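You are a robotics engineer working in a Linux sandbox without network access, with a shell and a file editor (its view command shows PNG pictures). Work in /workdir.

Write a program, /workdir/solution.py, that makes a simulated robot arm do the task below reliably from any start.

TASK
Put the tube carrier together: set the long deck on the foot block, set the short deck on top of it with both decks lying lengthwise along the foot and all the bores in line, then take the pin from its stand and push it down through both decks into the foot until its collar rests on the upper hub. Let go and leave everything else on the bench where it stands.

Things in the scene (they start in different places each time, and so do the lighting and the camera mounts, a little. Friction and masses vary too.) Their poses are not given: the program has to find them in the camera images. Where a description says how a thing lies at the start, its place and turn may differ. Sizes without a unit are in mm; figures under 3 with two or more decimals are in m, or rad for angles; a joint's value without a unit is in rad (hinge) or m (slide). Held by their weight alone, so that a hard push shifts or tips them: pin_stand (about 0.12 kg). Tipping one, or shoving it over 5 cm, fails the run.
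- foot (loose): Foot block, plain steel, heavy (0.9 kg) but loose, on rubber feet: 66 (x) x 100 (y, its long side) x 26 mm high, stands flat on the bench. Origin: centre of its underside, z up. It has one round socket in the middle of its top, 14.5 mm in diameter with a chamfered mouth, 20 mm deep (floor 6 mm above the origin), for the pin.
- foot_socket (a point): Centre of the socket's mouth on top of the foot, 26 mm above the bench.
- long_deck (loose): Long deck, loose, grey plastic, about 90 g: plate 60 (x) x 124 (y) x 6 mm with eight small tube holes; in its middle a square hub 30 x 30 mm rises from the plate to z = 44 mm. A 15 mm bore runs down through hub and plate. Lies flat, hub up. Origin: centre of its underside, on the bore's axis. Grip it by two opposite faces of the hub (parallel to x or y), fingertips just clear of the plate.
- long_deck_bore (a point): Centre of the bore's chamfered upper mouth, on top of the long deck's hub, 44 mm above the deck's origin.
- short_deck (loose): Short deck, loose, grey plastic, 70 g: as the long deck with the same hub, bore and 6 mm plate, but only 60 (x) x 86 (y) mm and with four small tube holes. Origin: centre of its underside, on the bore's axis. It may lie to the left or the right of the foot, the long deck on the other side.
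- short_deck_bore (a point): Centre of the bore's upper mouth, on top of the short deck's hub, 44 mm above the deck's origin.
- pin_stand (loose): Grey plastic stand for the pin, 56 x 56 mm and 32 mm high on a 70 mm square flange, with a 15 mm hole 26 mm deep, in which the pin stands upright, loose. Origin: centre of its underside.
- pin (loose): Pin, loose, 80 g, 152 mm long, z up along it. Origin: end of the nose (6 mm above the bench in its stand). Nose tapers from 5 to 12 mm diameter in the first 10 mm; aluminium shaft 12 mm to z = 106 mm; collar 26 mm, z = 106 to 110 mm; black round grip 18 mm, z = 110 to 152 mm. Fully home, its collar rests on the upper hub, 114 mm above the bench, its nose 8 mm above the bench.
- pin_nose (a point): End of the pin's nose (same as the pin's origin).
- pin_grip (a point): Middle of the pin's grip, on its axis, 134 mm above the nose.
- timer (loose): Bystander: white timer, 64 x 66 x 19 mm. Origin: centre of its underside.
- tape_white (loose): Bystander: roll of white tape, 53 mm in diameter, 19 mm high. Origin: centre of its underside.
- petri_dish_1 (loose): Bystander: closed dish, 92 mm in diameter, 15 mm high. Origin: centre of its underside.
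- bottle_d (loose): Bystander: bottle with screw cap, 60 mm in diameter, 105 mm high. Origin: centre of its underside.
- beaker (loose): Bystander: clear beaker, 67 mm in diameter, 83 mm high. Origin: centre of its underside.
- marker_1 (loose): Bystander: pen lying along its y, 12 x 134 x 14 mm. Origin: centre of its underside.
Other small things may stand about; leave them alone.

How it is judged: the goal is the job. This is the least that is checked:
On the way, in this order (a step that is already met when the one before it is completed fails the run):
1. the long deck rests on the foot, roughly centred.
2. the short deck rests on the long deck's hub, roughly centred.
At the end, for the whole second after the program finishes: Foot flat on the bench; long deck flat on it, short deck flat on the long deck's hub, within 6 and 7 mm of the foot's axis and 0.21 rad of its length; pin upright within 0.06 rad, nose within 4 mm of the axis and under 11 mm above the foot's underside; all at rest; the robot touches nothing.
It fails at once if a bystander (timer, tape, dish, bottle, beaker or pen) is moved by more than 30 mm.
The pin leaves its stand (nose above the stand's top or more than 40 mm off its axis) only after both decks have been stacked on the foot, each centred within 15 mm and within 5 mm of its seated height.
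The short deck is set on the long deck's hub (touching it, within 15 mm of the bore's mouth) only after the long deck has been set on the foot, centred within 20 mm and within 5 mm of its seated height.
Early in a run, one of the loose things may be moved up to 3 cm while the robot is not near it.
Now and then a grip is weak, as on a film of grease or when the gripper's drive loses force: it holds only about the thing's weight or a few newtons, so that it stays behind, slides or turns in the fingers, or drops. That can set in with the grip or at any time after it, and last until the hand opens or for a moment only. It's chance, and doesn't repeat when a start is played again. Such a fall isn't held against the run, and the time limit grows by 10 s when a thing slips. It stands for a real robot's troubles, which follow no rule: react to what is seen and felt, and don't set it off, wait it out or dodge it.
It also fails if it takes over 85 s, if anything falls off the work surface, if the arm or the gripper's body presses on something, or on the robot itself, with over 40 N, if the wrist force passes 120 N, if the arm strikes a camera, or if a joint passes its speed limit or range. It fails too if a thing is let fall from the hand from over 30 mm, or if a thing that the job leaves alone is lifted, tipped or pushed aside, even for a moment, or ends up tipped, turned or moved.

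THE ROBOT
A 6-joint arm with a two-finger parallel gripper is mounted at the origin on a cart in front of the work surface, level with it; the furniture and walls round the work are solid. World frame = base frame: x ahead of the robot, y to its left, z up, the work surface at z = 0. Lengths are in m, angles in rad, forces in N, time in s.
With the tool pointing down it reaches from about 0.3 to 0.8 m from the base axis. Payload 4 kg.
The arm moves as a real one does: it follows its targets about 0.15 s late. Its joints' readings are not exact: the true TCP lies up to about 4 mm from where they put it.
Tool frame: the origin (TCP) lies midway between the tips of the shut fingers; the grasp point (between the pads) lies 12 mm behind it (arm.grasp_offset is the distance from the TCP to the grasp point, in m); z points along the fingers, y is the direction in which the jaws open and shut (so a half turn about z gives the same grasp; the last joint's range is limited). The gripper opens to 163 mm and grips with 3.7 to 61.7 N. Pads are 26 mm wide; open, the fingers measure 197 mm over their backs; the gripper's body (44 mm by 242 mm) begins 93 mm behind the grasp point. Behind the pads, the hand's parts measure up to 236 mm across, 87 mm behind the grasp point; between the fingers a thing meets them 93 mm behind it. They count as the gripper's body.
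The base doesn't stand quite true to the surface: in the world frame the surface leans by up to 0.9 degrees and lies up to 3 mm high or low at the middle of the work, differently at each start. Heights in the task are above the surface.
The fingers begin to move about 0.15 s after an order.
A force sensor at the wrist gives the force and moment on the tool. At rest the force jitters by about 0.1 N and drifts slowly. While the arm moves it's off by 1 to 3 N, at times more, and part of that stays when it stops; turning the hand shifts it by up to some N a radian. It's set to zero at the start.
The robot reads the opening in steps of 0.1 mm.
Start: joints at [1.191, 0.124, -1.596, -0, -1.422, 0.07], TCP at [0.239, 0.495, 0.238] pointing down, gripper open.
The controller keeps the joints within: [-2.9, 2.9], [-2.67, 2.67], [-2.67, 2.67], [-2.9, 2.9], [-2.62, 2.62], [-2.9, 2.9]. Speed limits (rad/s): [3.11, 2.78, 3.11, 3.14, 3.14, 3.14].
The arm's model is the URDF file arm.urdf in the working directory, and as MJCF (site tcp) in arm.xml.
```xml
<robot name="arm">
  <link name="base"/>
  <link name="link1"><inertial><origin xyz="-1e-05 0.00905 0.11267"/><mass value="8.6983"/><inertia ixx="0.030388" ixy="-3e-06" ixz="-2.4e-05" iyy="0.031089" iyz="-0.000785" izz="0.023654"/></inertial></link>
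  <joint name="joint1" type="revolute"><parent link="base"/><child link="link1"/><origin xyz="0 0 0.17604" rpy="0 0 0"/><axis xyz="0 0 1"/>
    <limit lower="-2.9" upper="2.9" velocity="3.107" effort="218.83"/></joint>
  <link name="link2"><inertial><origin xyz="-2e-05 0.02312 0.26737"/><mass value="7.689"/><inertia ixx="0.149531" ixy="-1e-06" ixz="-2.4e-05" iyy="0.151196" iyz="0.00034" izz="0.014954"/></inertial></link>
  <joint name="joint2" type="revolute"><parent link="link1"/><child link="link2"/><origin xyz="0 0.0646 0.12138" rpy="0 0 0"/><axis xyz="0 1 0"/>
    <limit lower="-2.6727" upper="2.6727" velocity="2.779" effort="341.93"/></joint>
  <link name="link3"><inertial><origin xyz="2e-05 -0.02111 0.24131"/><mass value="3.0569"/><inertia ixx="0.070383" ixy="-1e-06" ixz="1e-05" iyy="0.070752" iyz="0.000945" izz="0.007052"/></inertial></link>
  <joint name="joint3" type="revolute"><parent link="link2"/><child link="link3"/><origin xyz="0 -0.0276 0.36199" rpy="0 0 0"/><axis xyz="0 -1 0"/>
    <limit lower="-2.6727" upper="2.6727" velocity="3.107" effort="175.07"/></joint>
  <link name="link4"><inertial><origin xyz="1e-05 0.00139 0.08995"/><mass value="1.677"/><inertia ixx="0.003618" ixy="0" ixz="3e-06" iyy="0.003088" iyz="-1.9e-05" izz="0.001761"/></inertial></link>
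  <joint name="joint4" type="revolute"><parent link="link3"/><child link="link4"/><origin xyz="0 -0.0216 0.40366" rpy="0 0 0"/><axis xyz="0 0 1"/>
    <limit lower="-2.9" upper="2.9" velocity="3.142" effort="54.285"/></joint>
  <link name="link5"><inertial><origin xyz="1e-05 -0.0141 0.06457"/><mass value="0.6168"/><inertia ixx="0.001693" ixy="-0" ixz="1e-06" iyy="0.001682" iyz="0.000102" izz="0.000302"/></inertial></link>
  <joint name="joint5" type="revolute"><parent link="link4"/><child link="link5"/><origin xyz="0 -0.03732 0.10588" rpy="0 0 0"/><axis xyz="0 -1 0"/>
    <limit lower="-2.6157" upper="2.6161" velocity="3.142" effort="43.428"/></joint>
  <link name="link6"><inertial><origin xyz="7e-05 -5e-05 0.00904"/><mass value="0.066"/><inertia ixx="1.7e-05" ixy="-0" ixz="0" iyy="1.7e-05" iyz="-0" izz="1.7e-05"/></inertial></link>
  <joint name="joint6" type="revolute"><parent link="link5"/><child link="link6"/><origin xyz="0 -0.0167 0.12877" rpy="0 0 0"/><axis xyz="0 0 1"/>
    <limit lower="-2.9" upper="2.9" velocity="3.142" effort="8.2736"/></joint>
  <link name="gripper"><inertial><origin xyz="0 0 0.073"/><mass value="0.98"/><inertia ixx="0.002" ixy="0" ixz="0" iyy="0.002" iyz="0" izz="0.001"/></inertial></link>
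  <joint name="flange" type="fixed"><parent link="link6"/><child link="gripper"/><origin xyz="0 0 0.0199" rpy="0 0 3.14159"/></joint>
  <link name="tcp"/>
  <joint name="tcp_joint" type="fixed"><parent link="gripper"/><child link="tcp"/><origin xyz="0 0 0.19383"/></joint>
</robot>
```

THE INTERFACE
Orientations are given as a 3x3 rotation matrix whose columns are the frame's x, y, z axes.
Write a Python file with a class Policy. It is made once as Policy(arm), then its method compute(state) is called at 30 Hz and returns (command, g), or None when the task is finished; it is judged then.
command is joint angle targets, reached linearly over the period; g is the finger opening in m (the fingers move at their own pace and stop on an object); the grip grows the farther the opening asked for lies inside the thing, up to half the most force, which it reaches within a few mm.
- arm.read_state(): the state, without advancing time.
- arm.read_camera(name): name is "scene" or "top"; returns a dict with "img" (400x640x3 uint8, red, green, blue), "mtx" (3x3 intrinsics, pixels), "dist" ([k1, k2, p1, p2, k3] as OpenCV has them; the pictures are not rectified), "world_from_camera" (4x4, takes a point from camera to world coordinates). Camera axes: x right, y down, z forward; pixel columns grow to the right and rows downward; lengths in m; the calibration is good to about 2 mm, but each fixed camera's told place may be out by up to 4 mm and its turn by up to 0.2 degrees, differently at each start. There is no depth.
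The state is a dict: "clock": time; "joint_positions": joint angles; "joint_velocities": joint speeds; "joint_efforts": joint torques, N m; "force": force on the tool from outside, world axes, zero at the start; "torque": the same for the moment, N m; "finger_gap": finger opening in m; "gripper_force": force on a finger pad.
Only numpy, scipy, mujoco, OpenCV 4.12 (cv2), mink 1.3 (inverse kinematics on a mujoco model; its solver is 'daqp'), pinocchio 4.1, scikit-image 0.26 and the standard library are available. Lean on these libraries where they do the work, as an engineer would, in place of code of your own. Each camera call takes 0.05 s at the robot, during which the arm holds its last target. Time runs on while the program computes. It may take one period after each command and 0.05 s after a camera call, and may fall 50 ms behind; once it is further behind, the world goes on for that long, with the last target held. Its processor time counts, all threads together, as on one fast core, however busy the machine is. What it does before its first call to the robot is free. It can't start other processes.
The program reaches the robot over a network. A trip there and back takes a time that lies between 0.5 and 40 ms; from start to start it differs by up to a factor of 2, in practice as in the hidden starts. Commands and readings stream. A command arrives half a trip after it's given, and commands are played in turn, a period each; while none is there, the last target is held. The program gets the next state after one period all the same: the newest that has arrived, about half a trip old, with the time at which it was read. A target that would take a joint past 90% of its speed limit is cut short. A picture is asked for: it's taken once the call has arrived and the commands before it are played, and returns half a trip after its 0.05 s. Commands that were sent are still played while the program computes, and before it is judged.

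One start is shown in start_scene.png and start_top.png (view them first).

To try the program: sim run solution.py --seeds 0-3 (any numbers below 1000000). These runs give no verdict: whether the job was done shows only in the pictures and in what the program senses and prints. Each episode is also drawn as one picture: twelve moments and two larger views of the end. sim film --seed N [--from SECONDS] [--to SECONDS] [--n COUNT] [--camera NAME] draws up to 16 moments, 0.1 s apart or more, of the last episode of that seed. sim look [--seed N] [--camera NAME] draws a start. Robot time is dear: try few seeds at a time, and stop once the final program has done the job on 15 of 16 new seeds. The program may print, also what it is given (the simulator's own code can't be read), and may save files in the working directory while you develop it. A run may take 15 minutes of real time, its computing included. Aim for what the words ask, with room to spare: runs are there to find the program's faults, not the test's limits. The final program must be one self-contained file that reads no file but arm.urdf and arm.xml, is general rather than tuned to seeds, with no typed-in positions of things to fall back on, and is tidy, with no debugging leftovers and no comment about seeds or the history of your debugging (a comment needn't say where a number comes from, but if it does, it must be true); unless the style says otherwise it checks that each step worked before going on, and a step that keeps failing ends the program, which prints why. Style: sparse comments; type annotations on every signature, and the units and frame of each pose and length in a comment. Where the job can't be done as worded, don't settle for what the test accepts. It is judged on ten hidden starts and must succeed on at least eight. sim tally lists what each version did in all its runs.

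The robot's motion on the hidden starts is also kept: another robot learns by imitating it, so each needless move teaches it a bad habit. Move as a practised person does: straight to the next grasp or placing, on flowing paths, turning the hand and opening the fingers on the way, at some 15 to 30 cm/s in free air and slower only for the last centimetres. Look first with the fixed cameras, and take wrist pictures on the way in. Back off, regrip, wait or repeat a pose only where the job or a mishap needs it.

View /workdir/start_scene.png

View /workdir/start_top.png

```bash
cd /workdir; ls -la; cat arm.xml; sim --help; sim run --help; sim look --help; sim film --help; nproc; python -V
```

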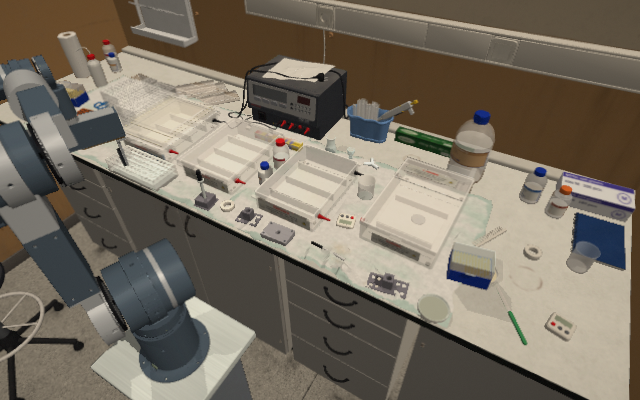

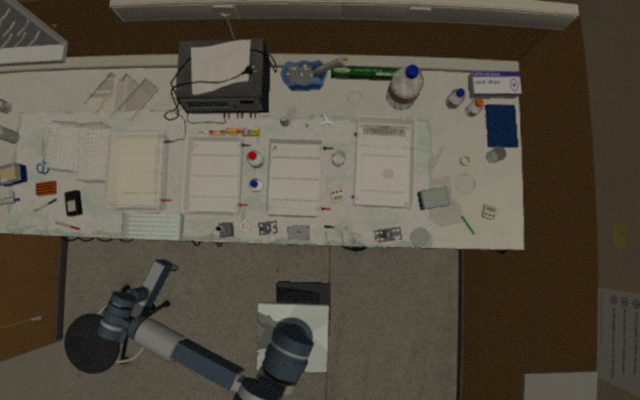

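```text
total 800
drwxr-xr-x  3 agent agent   4096 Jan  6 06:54 .
drwxr-xr-x 23 root  root    4096 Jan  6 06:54 ..
-rw-r--r--  1 agent agent   3061 Jan  1  1970 arm.urdf
-rw-r--r--  1 agent agent   2092 Jan  1  1970 arm.xml
drwxr-xr-x  2 agent agent   4096 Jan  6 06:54 pics
-rw-r--r--  1 agent agent 371668 Jan  1  1970 start_scene.png
-rw-r--r--  1 agent agent 424892 Jan  1  1970 start_top.png
<mujoco model="arm">
  <compiler angle="radian" eulerseq="XYZ"/>
  <worldbody>
    <body name="link1" pos="0 0 0.17604" euler="0 0 0">
      <joint name="joint1" axis="0 0 1" range="-2.9 2.9" armature="6.97"/>
      <inertial pos="-1e-05 0.00905 0.11267" mass="8.6983" fullinertia="0.030388 0.031089 0.023654 -3e-06 -2.4e-05 -0.000785"/>
      <body name="link2" pos="0 0.0646 0.12138" euler="0 0 0">
        <joint name="joint2" axis="0 1 0" range="-2.6727 2.6727" armature="19"/>
        <inertial pos="-2e-05 0.02312 0.26737" mass="7.689" fullinertia="0.149531 0.151196 0.014954 -1e-06 -2.4e-05 0.00034"/>
        <body name="link3" pos="0 -0.0276 0.36199" euler="0 0 0">
          <joint name="joint3" axis="0 -1 0" range="-2.6727 2.6727" armature="6.48"/>
          <inertial pos="2e-05 -0.02111 0.24131" mass="3.0569" fullinertia="0.070383 0.070752 0.007052 -1e-06 1e-05 0.000945"/>
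          <body name="link4" pos="0 -0.0216 0.40366" euler="0 0 0">
            <joint name="joint4" axis="0 0 1" range="-2.9 2.9" armature="0.36"/>
            <inertial pos="1e-05 0.00139 0.08995" mass="1.677" fullinertia="0.003618 0.003088 0.001761 0 3e-06 -1.9e-05"/>
            <body name="link5" pos="0 -0.03732 0.10588" euler="0 0 0">
              <joint name="joint5" axis="0 -1 0" range="-2.6157 2.6161" armature="0.337"/>
              <inertial pos="1e-05 -0.0141 0.06457" mass="0.6168" fullinertia="0.001693 0.001682 0.000302 -0 1e-06 0.000102"/>
              <body name="link6" pos="0 -0.0167 0.12877" euler="0 0 0">
                <joint name="joint6" axis="0 0 1" range="-2.9 2.9" armature="0.021"/>
                <inertial pos="7e-05 -5e-05 0.00904" mass="0.066" fullinertia="1.7e-05 1.7e-05 1.7e-05 -0 0 -0"/>
                <body name="gripper" pos="0 0 0.0199" euler="0 0 3.14159">
                  <inertial pos="0 0 0.073" mass="0.98" diaginertia="0.002 0.002 0.001"/>
                  <site name="tcp" pos="0 0 0.19383"/>
                </body>
              </body>
            </body>
          </body>
        </body>
      </body>
    </body>
  </worldbody>
</mujoco>usage: sim [-h] {run,look,film,tally} ...

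positional arguments:
  {run,look,film,tally}

options:
  -h, --help            show this help message and exit
usage: sim run [-h] [--seeds SEEDS] [--film] program

positional arguments:
  program

options:
  -h, --help     show this help message and exit
  --seeds SEEDS
  --film
usage: sim look [-h] [--seed SEED] [--camera CAMERA]

options:
  -h, --help       show this help message and exit
  --seed SEED
  --camera CAMERA
usage: sim film [-h] [--seed SEED] [--from START] [--to STOP] [--n N]
                [--camera CAMERA]

options:
  -h, --help       show this help message and exit
  --seed SEED
  --from START
  --to STOP
  --n N
  --camera CAMERA
4
Python 3.13.15
```

```bash
cd /workdir; sim look --seed 1; sim look --seed 1 --camera top; ls -la pics
mkdir -p data; cat > probe.py <<'E'
import numpy as np, pickle, time, os
class Policy:
    def __init__(s, arm):
        s.arm=arm
    def compute(s, st):
        d={'st':st,'go':s.arm.grasp_offset}
        for n in ('scene','top'):
            d[n]=[s.arm.read_camera(n) for _ in range(4)]
        print(st, [a for a in dir(s.arm) if a[0]!='_'])
        for n in ('scene','top'):
            print({k:v for k,v in d[n][0].items() if k!='img'})
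        pickle.dump(d,open('data/p%d.pkl'%len(os.listdir('data')),'wb'))
        return None
E
time sim run probe.py --seeds 0-0; ls data
```

```text
picture: /workdir/pics/look_1.png
picture: /workdir/pics/look_2.png
total 788
drwxr-xr-x 2 agent agent   4096 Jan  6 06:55 .
drwxr-xr-x 3 agent agent   4096 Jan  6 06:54 ..
-rw-r--r-- 1 agent agent 364972 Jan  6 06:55 look_1.png
-rw-r--r-- 1 agent agent 427789 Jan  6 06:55 look_2.png
seed 0: ran (1.75 s)
  peaks (forces smoothed over 0.04 s; joint_speed as a share of its limit): {'wrist_N': 0.02, 'joint_speed': 0.0}
  printed:
    {'clock': 0.0, 'joint_positions': array([ 1.19127880e+00,  1.24340975e-01, -1.59700386e+00,  5.60640060e-05,
           -1.42179876e+00,  7.02427806e-02]), 'joint_velocities': array([ 0.00096741, -0.00052122, -0.00211498, -0.0006432 , -0.00095852,
           -0.0003672 ]), 'joint_efforts': array([-1.90446651e-02, -2.90191145e+01,  2.34802793e+01, -8.69949055e-01,
           -2.22566676e-02,  1.38298276e-02]), 'force': array([0., 0., 0.]), 'torque': array([-4.69020839e-05, -6.59927304e-04,  3.99196889e-04]), 'gripper_force': 0.0, 'finger_gap': 0.163282} ['Unreachable', 'grasp_offset', 'read_camera', 'read_state']
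    {'mtx': array([[399.18611496,   0.        , 315.56563151],
           [  0.        , 399.18611496, 194.6898885 ],
           [  0.        ,   0.        ,   1.        ]]), 'dist': array([0.01959641, 0.        , 0.        , 0.        , 0.        ]), 'world_from_camera': array([[ 0.49217453, -0.61335514,  0.61770519, -0.24055178],
           [-0.86994707, -0.32136049,  0.37405818, -0.6211931 ],
           [-0.03092446, -0.72147273, -0.69175196,  1.04522957],
           [ 0.        ,  0.        ,  0.        ,  1.        ]])}
    {'mtx': array([[390.857447 ,   0.       , 316.2963874],
           [  0.       , 390.857447 , 202.8034912],
           [  0.       ,   0.       ,   1.       ]]), 'dist': array([-0.09724905,  0.        ,  0.        ,  0.        ,  0.        ]), 'world_from_camera': array([[ 4.06109732e-03, -9.93211649e-01,  1.16250277e-01,
             4.28454243e-01],
           [-9.99737281e-01, -1.41008332e-03,  2.28775300e-02,
            -1.21915899e-01],
           [-2.25583067e-02, -1.16312644e-01, -9.92956440e-01,
             1.78618254e+00],
           [ 0.00000000e+00,  0.00000000e+00,  0.00000000e+00,
             1.00000000e+00]])}
1 run
p0.pkl

real	0m19.057s
user	0m0.062s
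sys	0m0.013s
```

```bash
cd /workdir; sed -i '/print/d;/for n in (.scene.,.top.):$/{x;s/^/x/;/xx/{x;d};x}' probe.py; cat probe.py; time sim run probe.py --seeds 1-7; ls -lt data
cat > v.py <<'E'
import pickle,cv2,numpy as np,sys
def ortho(c,img,z=0.0,x0=.3,x1=.65,y0=-.6,y1=.5,r=.0007):
    xs=np.arange(x1,x0,-r);ys=np.arange(y1,y0,-r)
    X,Y=np.meshgrid(xs,ys,indexing='ij');P=np.stack([X,Y,X*0+z],-1)
    T=c['world_from_camera'];p=(P-T[:3,3])@T[:3,:3];n=p[...,:2]/p[...,2:]
    n=n*(1+c['dist'][0]*(n**2).sum(-1,keepdims=True));uv=n*c['mtx'][0,0]+c['mtx'][:2,2]
    return cv2.remap(img,uv[...,0].astype('f'),uv[...,1].astype('f'),cv2.INTER_CUBIC)
if __name__=='__main__':
  for i in range(8):
    d=pickle.load(open(f'data/p{i}.pkl','rb'))
    o=[]
    for n in('top','scene'):
        im=np.mean([c['img'] for c in d[n]],0).astype('f')
        print(i,n,np.std([c['img'] for c in d[n]],0,ddof=1).mean(),d[n][0]['world_from_camera'][:3,3],d[n][0]['dist'][0],d[n][0]['mtx'][0,0])
        o.append(ortho(d[n][0],im))
    cv2.imwrite(f'pics/o{i}.png',np.clip(np.vstack(o),0,255).astype('u1')[...,::-1])
E
python v.py
```

```text
import numpy as np, pickle, time, os
class Policy:
    def __init__(s, arm):
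        s.arm=arm
    def compute(s, st):
        d={'st':st,'go':s.arm.grasp_offset}
        for n in ('scene','top'):
            d[n]=[s.arm.read_camera(n) for _ in range(4)]
        pickle.dump(d,open('data/p%d.pkl'%len(os.listdir('data')),'wb'))
        return None
seed 1: ran (1.73 s)
  peaks (forces smoothed over 0.04 s; joint_speed as a share of its limit): {'wrist_N': 0.03, 'joint_speed': 0.0}
seed 2: ran (1.73 s)
  peaks (forces smoothed over 0.04 s; joint_speed as a share of its limit): {'wrist_N': 0.03, 'joint_speed': 0.0}
seed 3: ran (1.73 s)
  peaks (forces smoothed over 0.04 s; joint_speed as a share of its limit): {'wrist_N': 0.02, 'joint_speed': 0.0}
seed 4: ran (1.72 s)
  peaks (forces smoothed over 0.04 s; joint_speed as a share of its limit): {'wrist_N': 0.01, 'joint_speed': 0.0}
seed 5: ran (1.74 s)
  peaks (forces smoothed over 0.04 s; joint_speed as a share of its limit): {'wrist_N': 0.03, 'joint_speed': 0.0}
seed 6: ran (1.75 s)
  peaks (forces smoothed over 0.04 s; joint_speed as a share of its limit): {'wrist_N': 0.03, 'joint_speed': 0.0}
seed 7: ran (1.74 s)
  peaks (forces smoothed over 0.04 s; joint_speed as a share of its limit): {'wrist_N': 0.02, 'joint_speed': 0.0}
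7 run
total 48032
-rw-r--r-- 1 agent agent 6147862 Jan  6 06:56 p7.pkl
-rw-r--r-- 1 agent agent 6147862 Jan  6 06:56 p6.pkl
-rw-r--r-- 1 agent agent 6147862 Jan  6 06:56 p5.pkl
-rw-r--r-- 1 agent agent 6147862 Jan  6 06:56 p4.pkl
-rw-r--r-- 1 agent agent 6147862 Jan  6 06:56 p3.pkl
-rw-r--r-- 1 agent agent 6147862 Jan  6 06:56 p2.pkl
-rw-r--r-- 1 agent agent 6147862 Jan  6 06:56 p1.pkl
-rw-r--r-- 1 agent agent 6147862 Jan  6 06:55 p0.pkl
0 top 2.3982499736922906 [ 0.42845424 -0.1219159   1.78618254] -0.09724905245115927 390.85744699606596
0 scene 0.5320664840907305 [-0.24055178 -0.6211931   1.04522957] 0.019596409513874175 399.18611496338275
1 top 2.585771915983116 [ 0.45237083 -0.1169845   1.78274341] -0.09724905245115927 390.85744699606596
1 scene 0.5550394163426365 [-0.21239255 -0.59378134  1.06187952] 0.019596409513874175 399.18611496338275
2 top 2.514153021909261 [ 0.40343267 -0.13334195  1.79721663] -0.09724905245115927 390.85744699606596
2 scene 0.5720133862186587 [-0.25161633 -0.60768196  1.04399389] 0.019596409513874175 399.18611496338275
3 top 2.584539437376946 [ 0.4477017  -0.11524163  1.78274891] -0.09724905245115927 390.85744699606596
3 scene 0.5521556151816782 [-0.21974383 -0.5888701   1.08278296] 0.019596409513874175 399.18611496338275
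4 top 2.495100882525756 [ 0.40998835 -0.14381937  1.80582686] -0.09724905245115927 390.85744699606596
4 scene 0.5616178054432002 [-0.24762979 -0.62532006  1.04893206] 0.019596409513874175 399.18611496338275
5 top 2.6950414425332623 [ 0.40631562 -0.1426968   1.80636342] -0.09724905245115927 390.85744699606596
5 scene 0.5619442956408641 [-0.23458788 -0.59952518  1.04174593] 0.019596409513874175 399.18611496338275
6 top 2.6354425925345955 [ 0.43381568 -0.14334683  1.81140182] -0.09724905245115927 390.85744699606596
6 scene 0.5421798374497537 [-0.21204292 -0.58907259  1.08231702] 0.019596409513874175 399.18611496338275
7 top 2.811867733393585 [ 0.41957564 -0.13010664  1.77671654] -0.09724905245115927 390.85744699606596
7 scene 0.5517523238624785 [-0.26152533 -0.6200946   1.03387119] 0.019596409513874175 399.18611496338275

real	0m42.391s
user	0m0.043s
sys	0m0.016s
```

View /workdir/pics/o0.png

View /workdir/pics/o1.png

View /workdir/pics/o2.png

View /workdir/pics/o3.png

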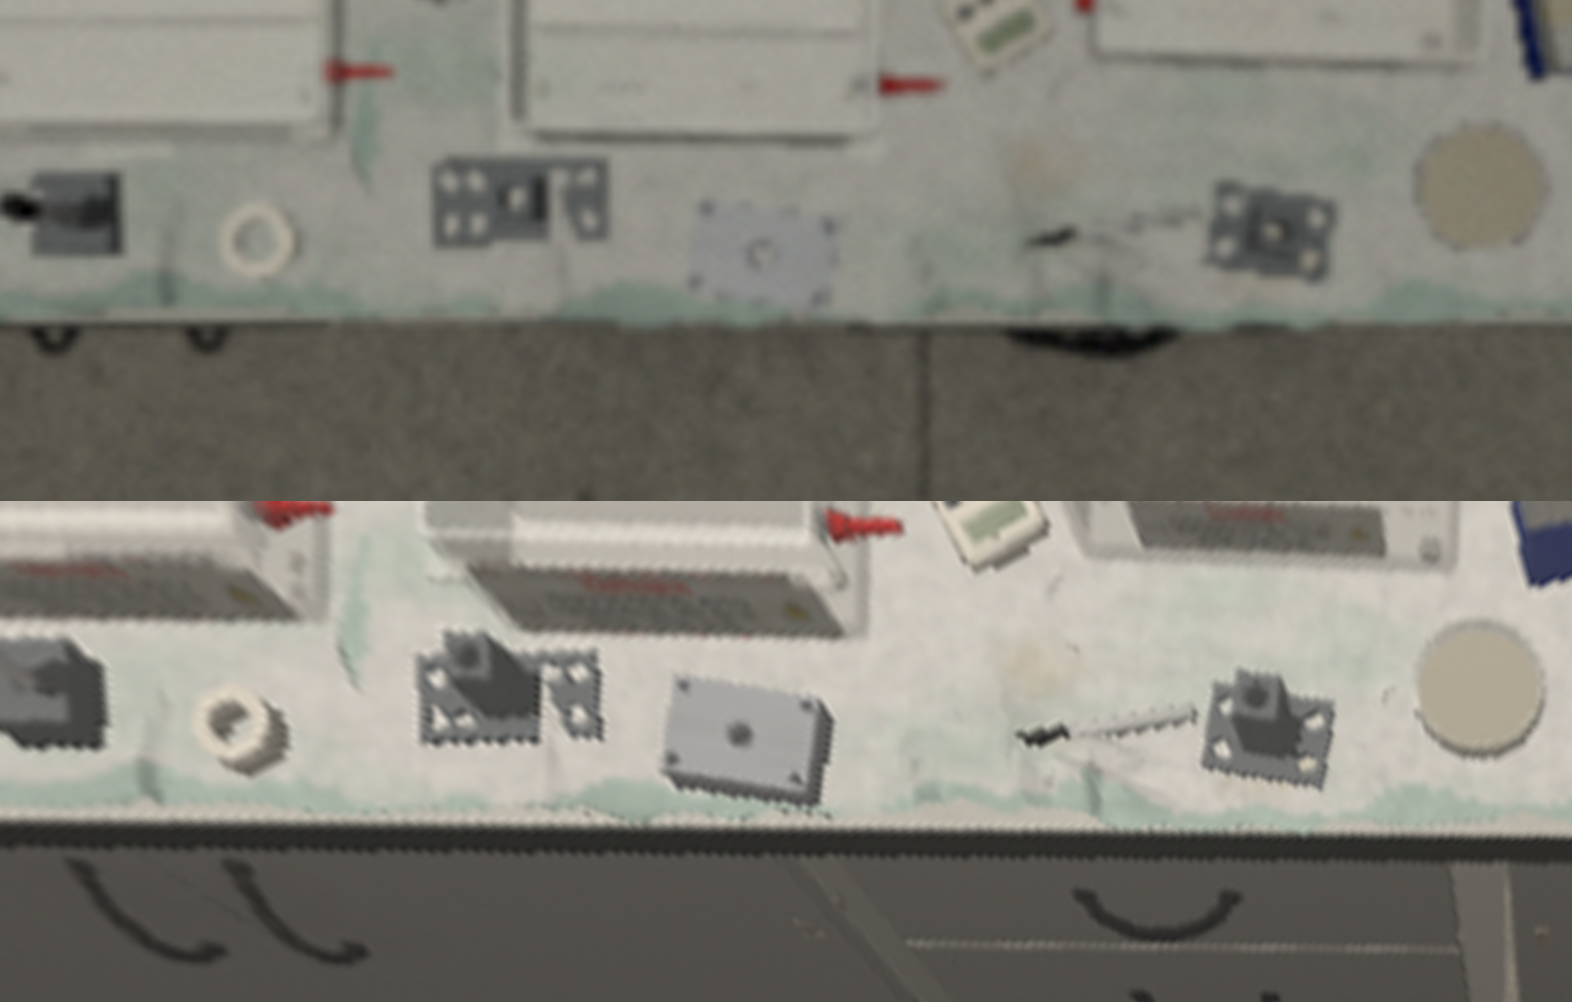

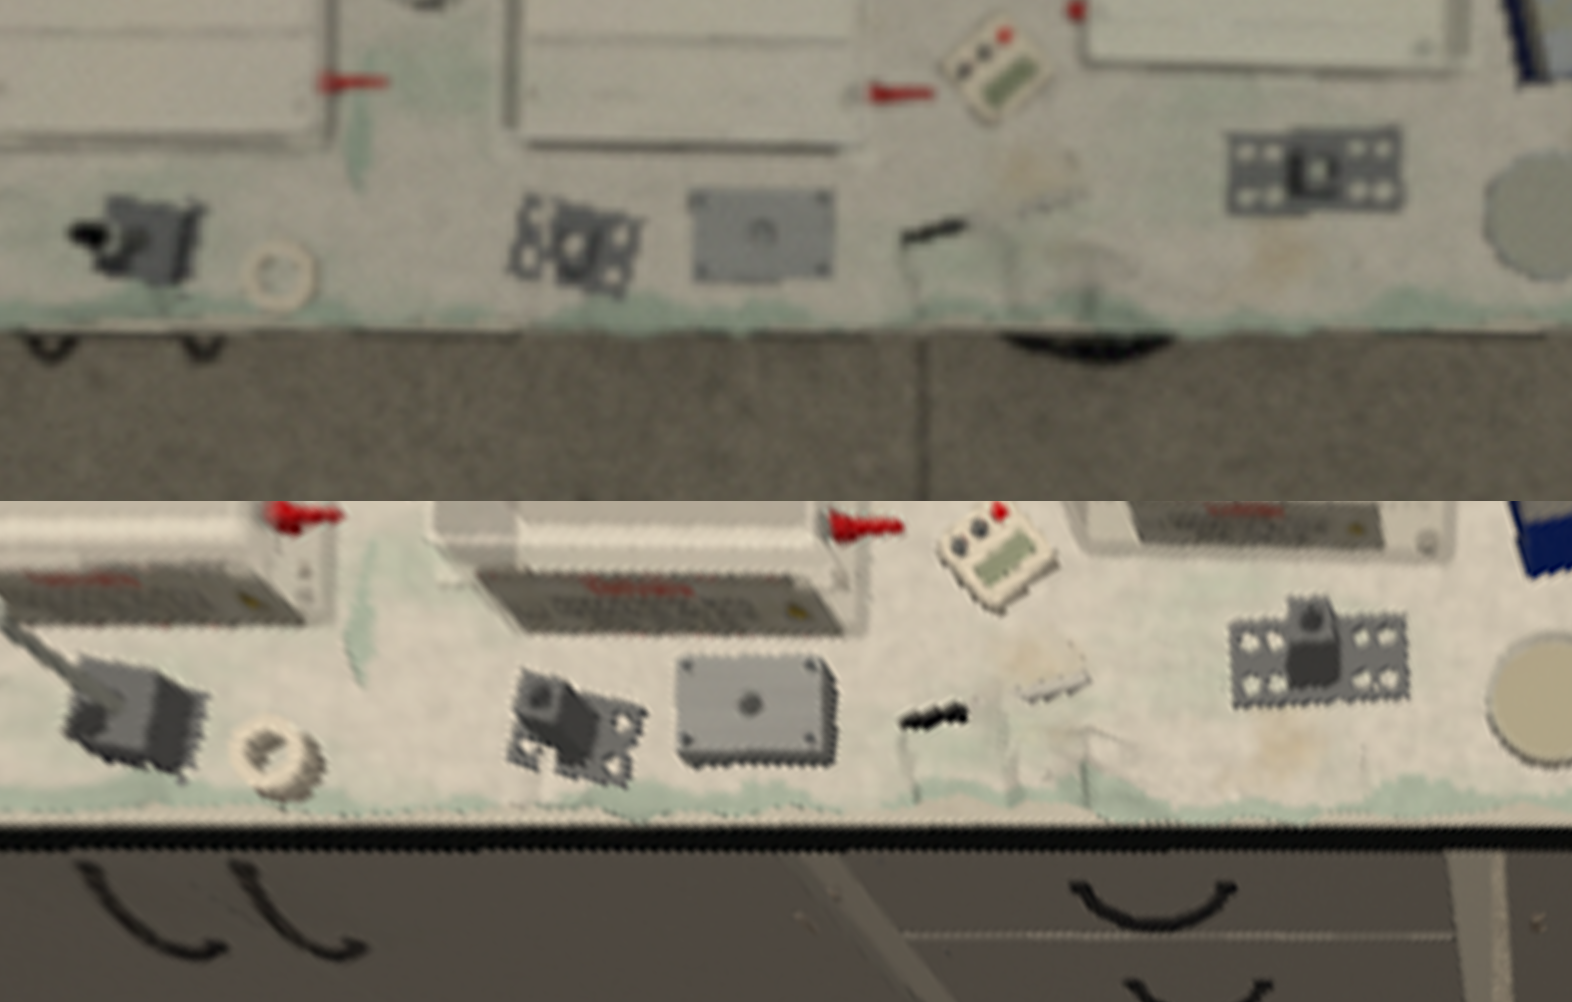

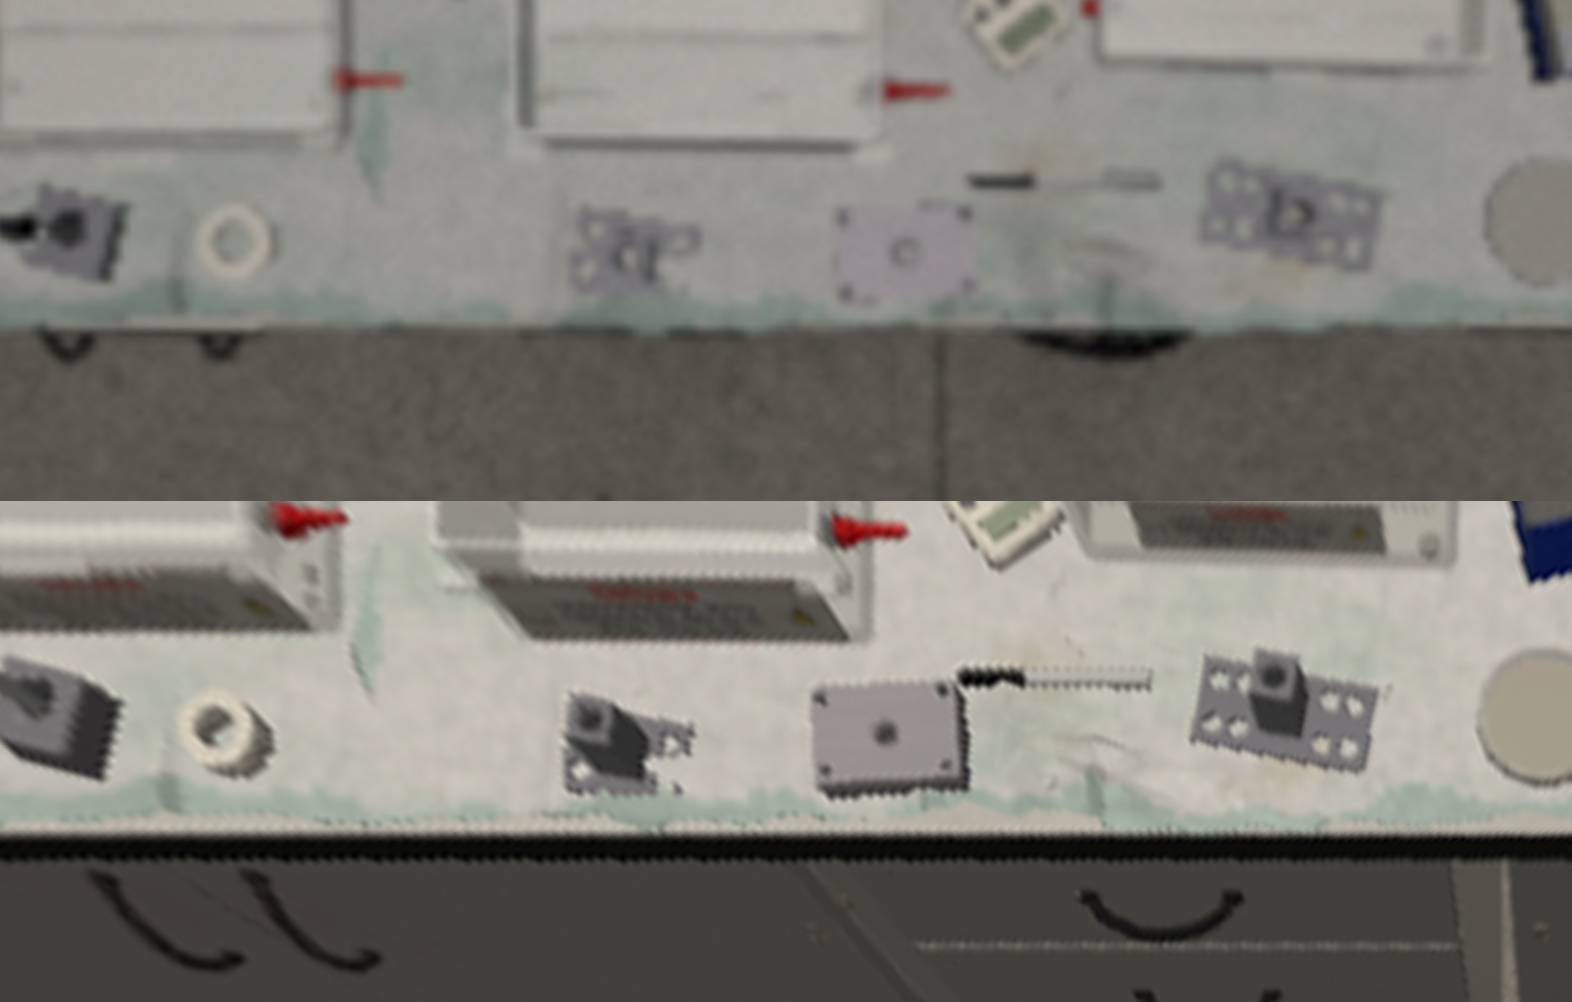

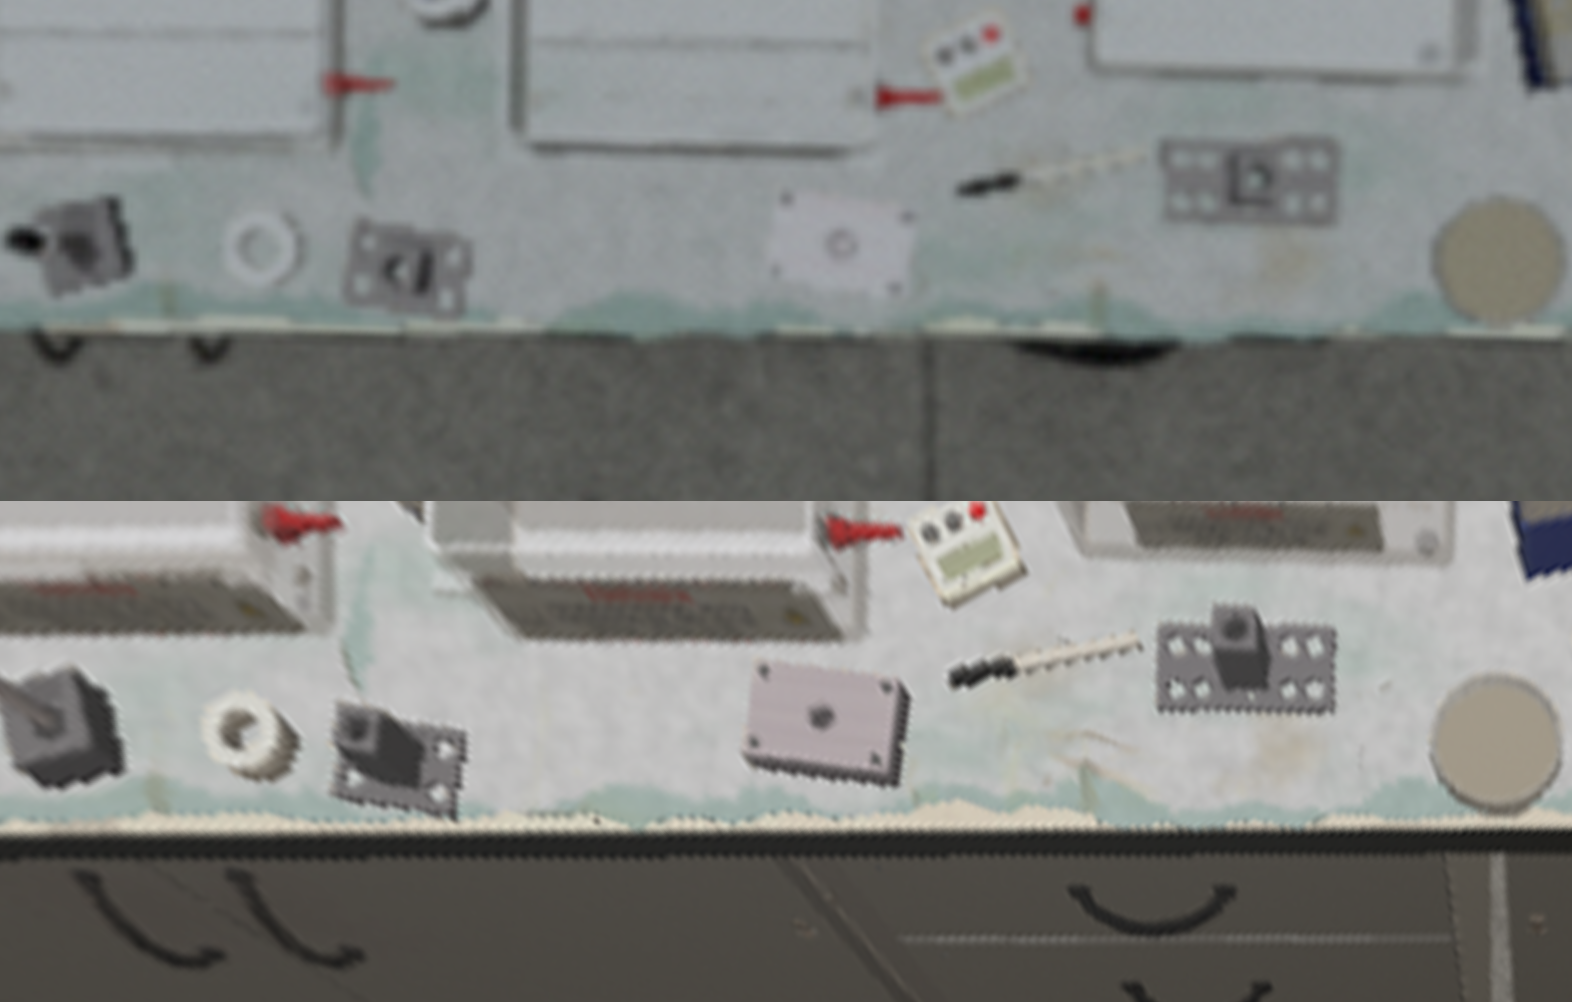

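```bash
cd /workdir; cat > v2.py <<'E'
import pickle,cv2,numpy as np
from v import ortho
d=pickle.load(open('data/p0.pkl','rb'))
im=d['scene'][0]['img'][150:320,170:450]
cv2.imwrite('pics/a.png',cv2.resize(im,None,fx=6,fy=6,interpolation=cv2.INTER_NEAREST)[...,::-1])
o=[]
for i in range(8):
    d=pickle.load(open(f'data/p{i}.pkl','rb'))
    o.append(ortho(d['scene'][0],d['scene'][0]['img'],0,.40,.62,-.6,.68,.0009))
cv2.imwrite('pics/b.png',np.vstack(o[:4])[...,::-1]);cv2.imwrite('pics/c.png',np.vstack(o[4:])[...,::-1])
E
python v2.py
```

View /workdir/pics/a.png

View /workdir/pics/c.png

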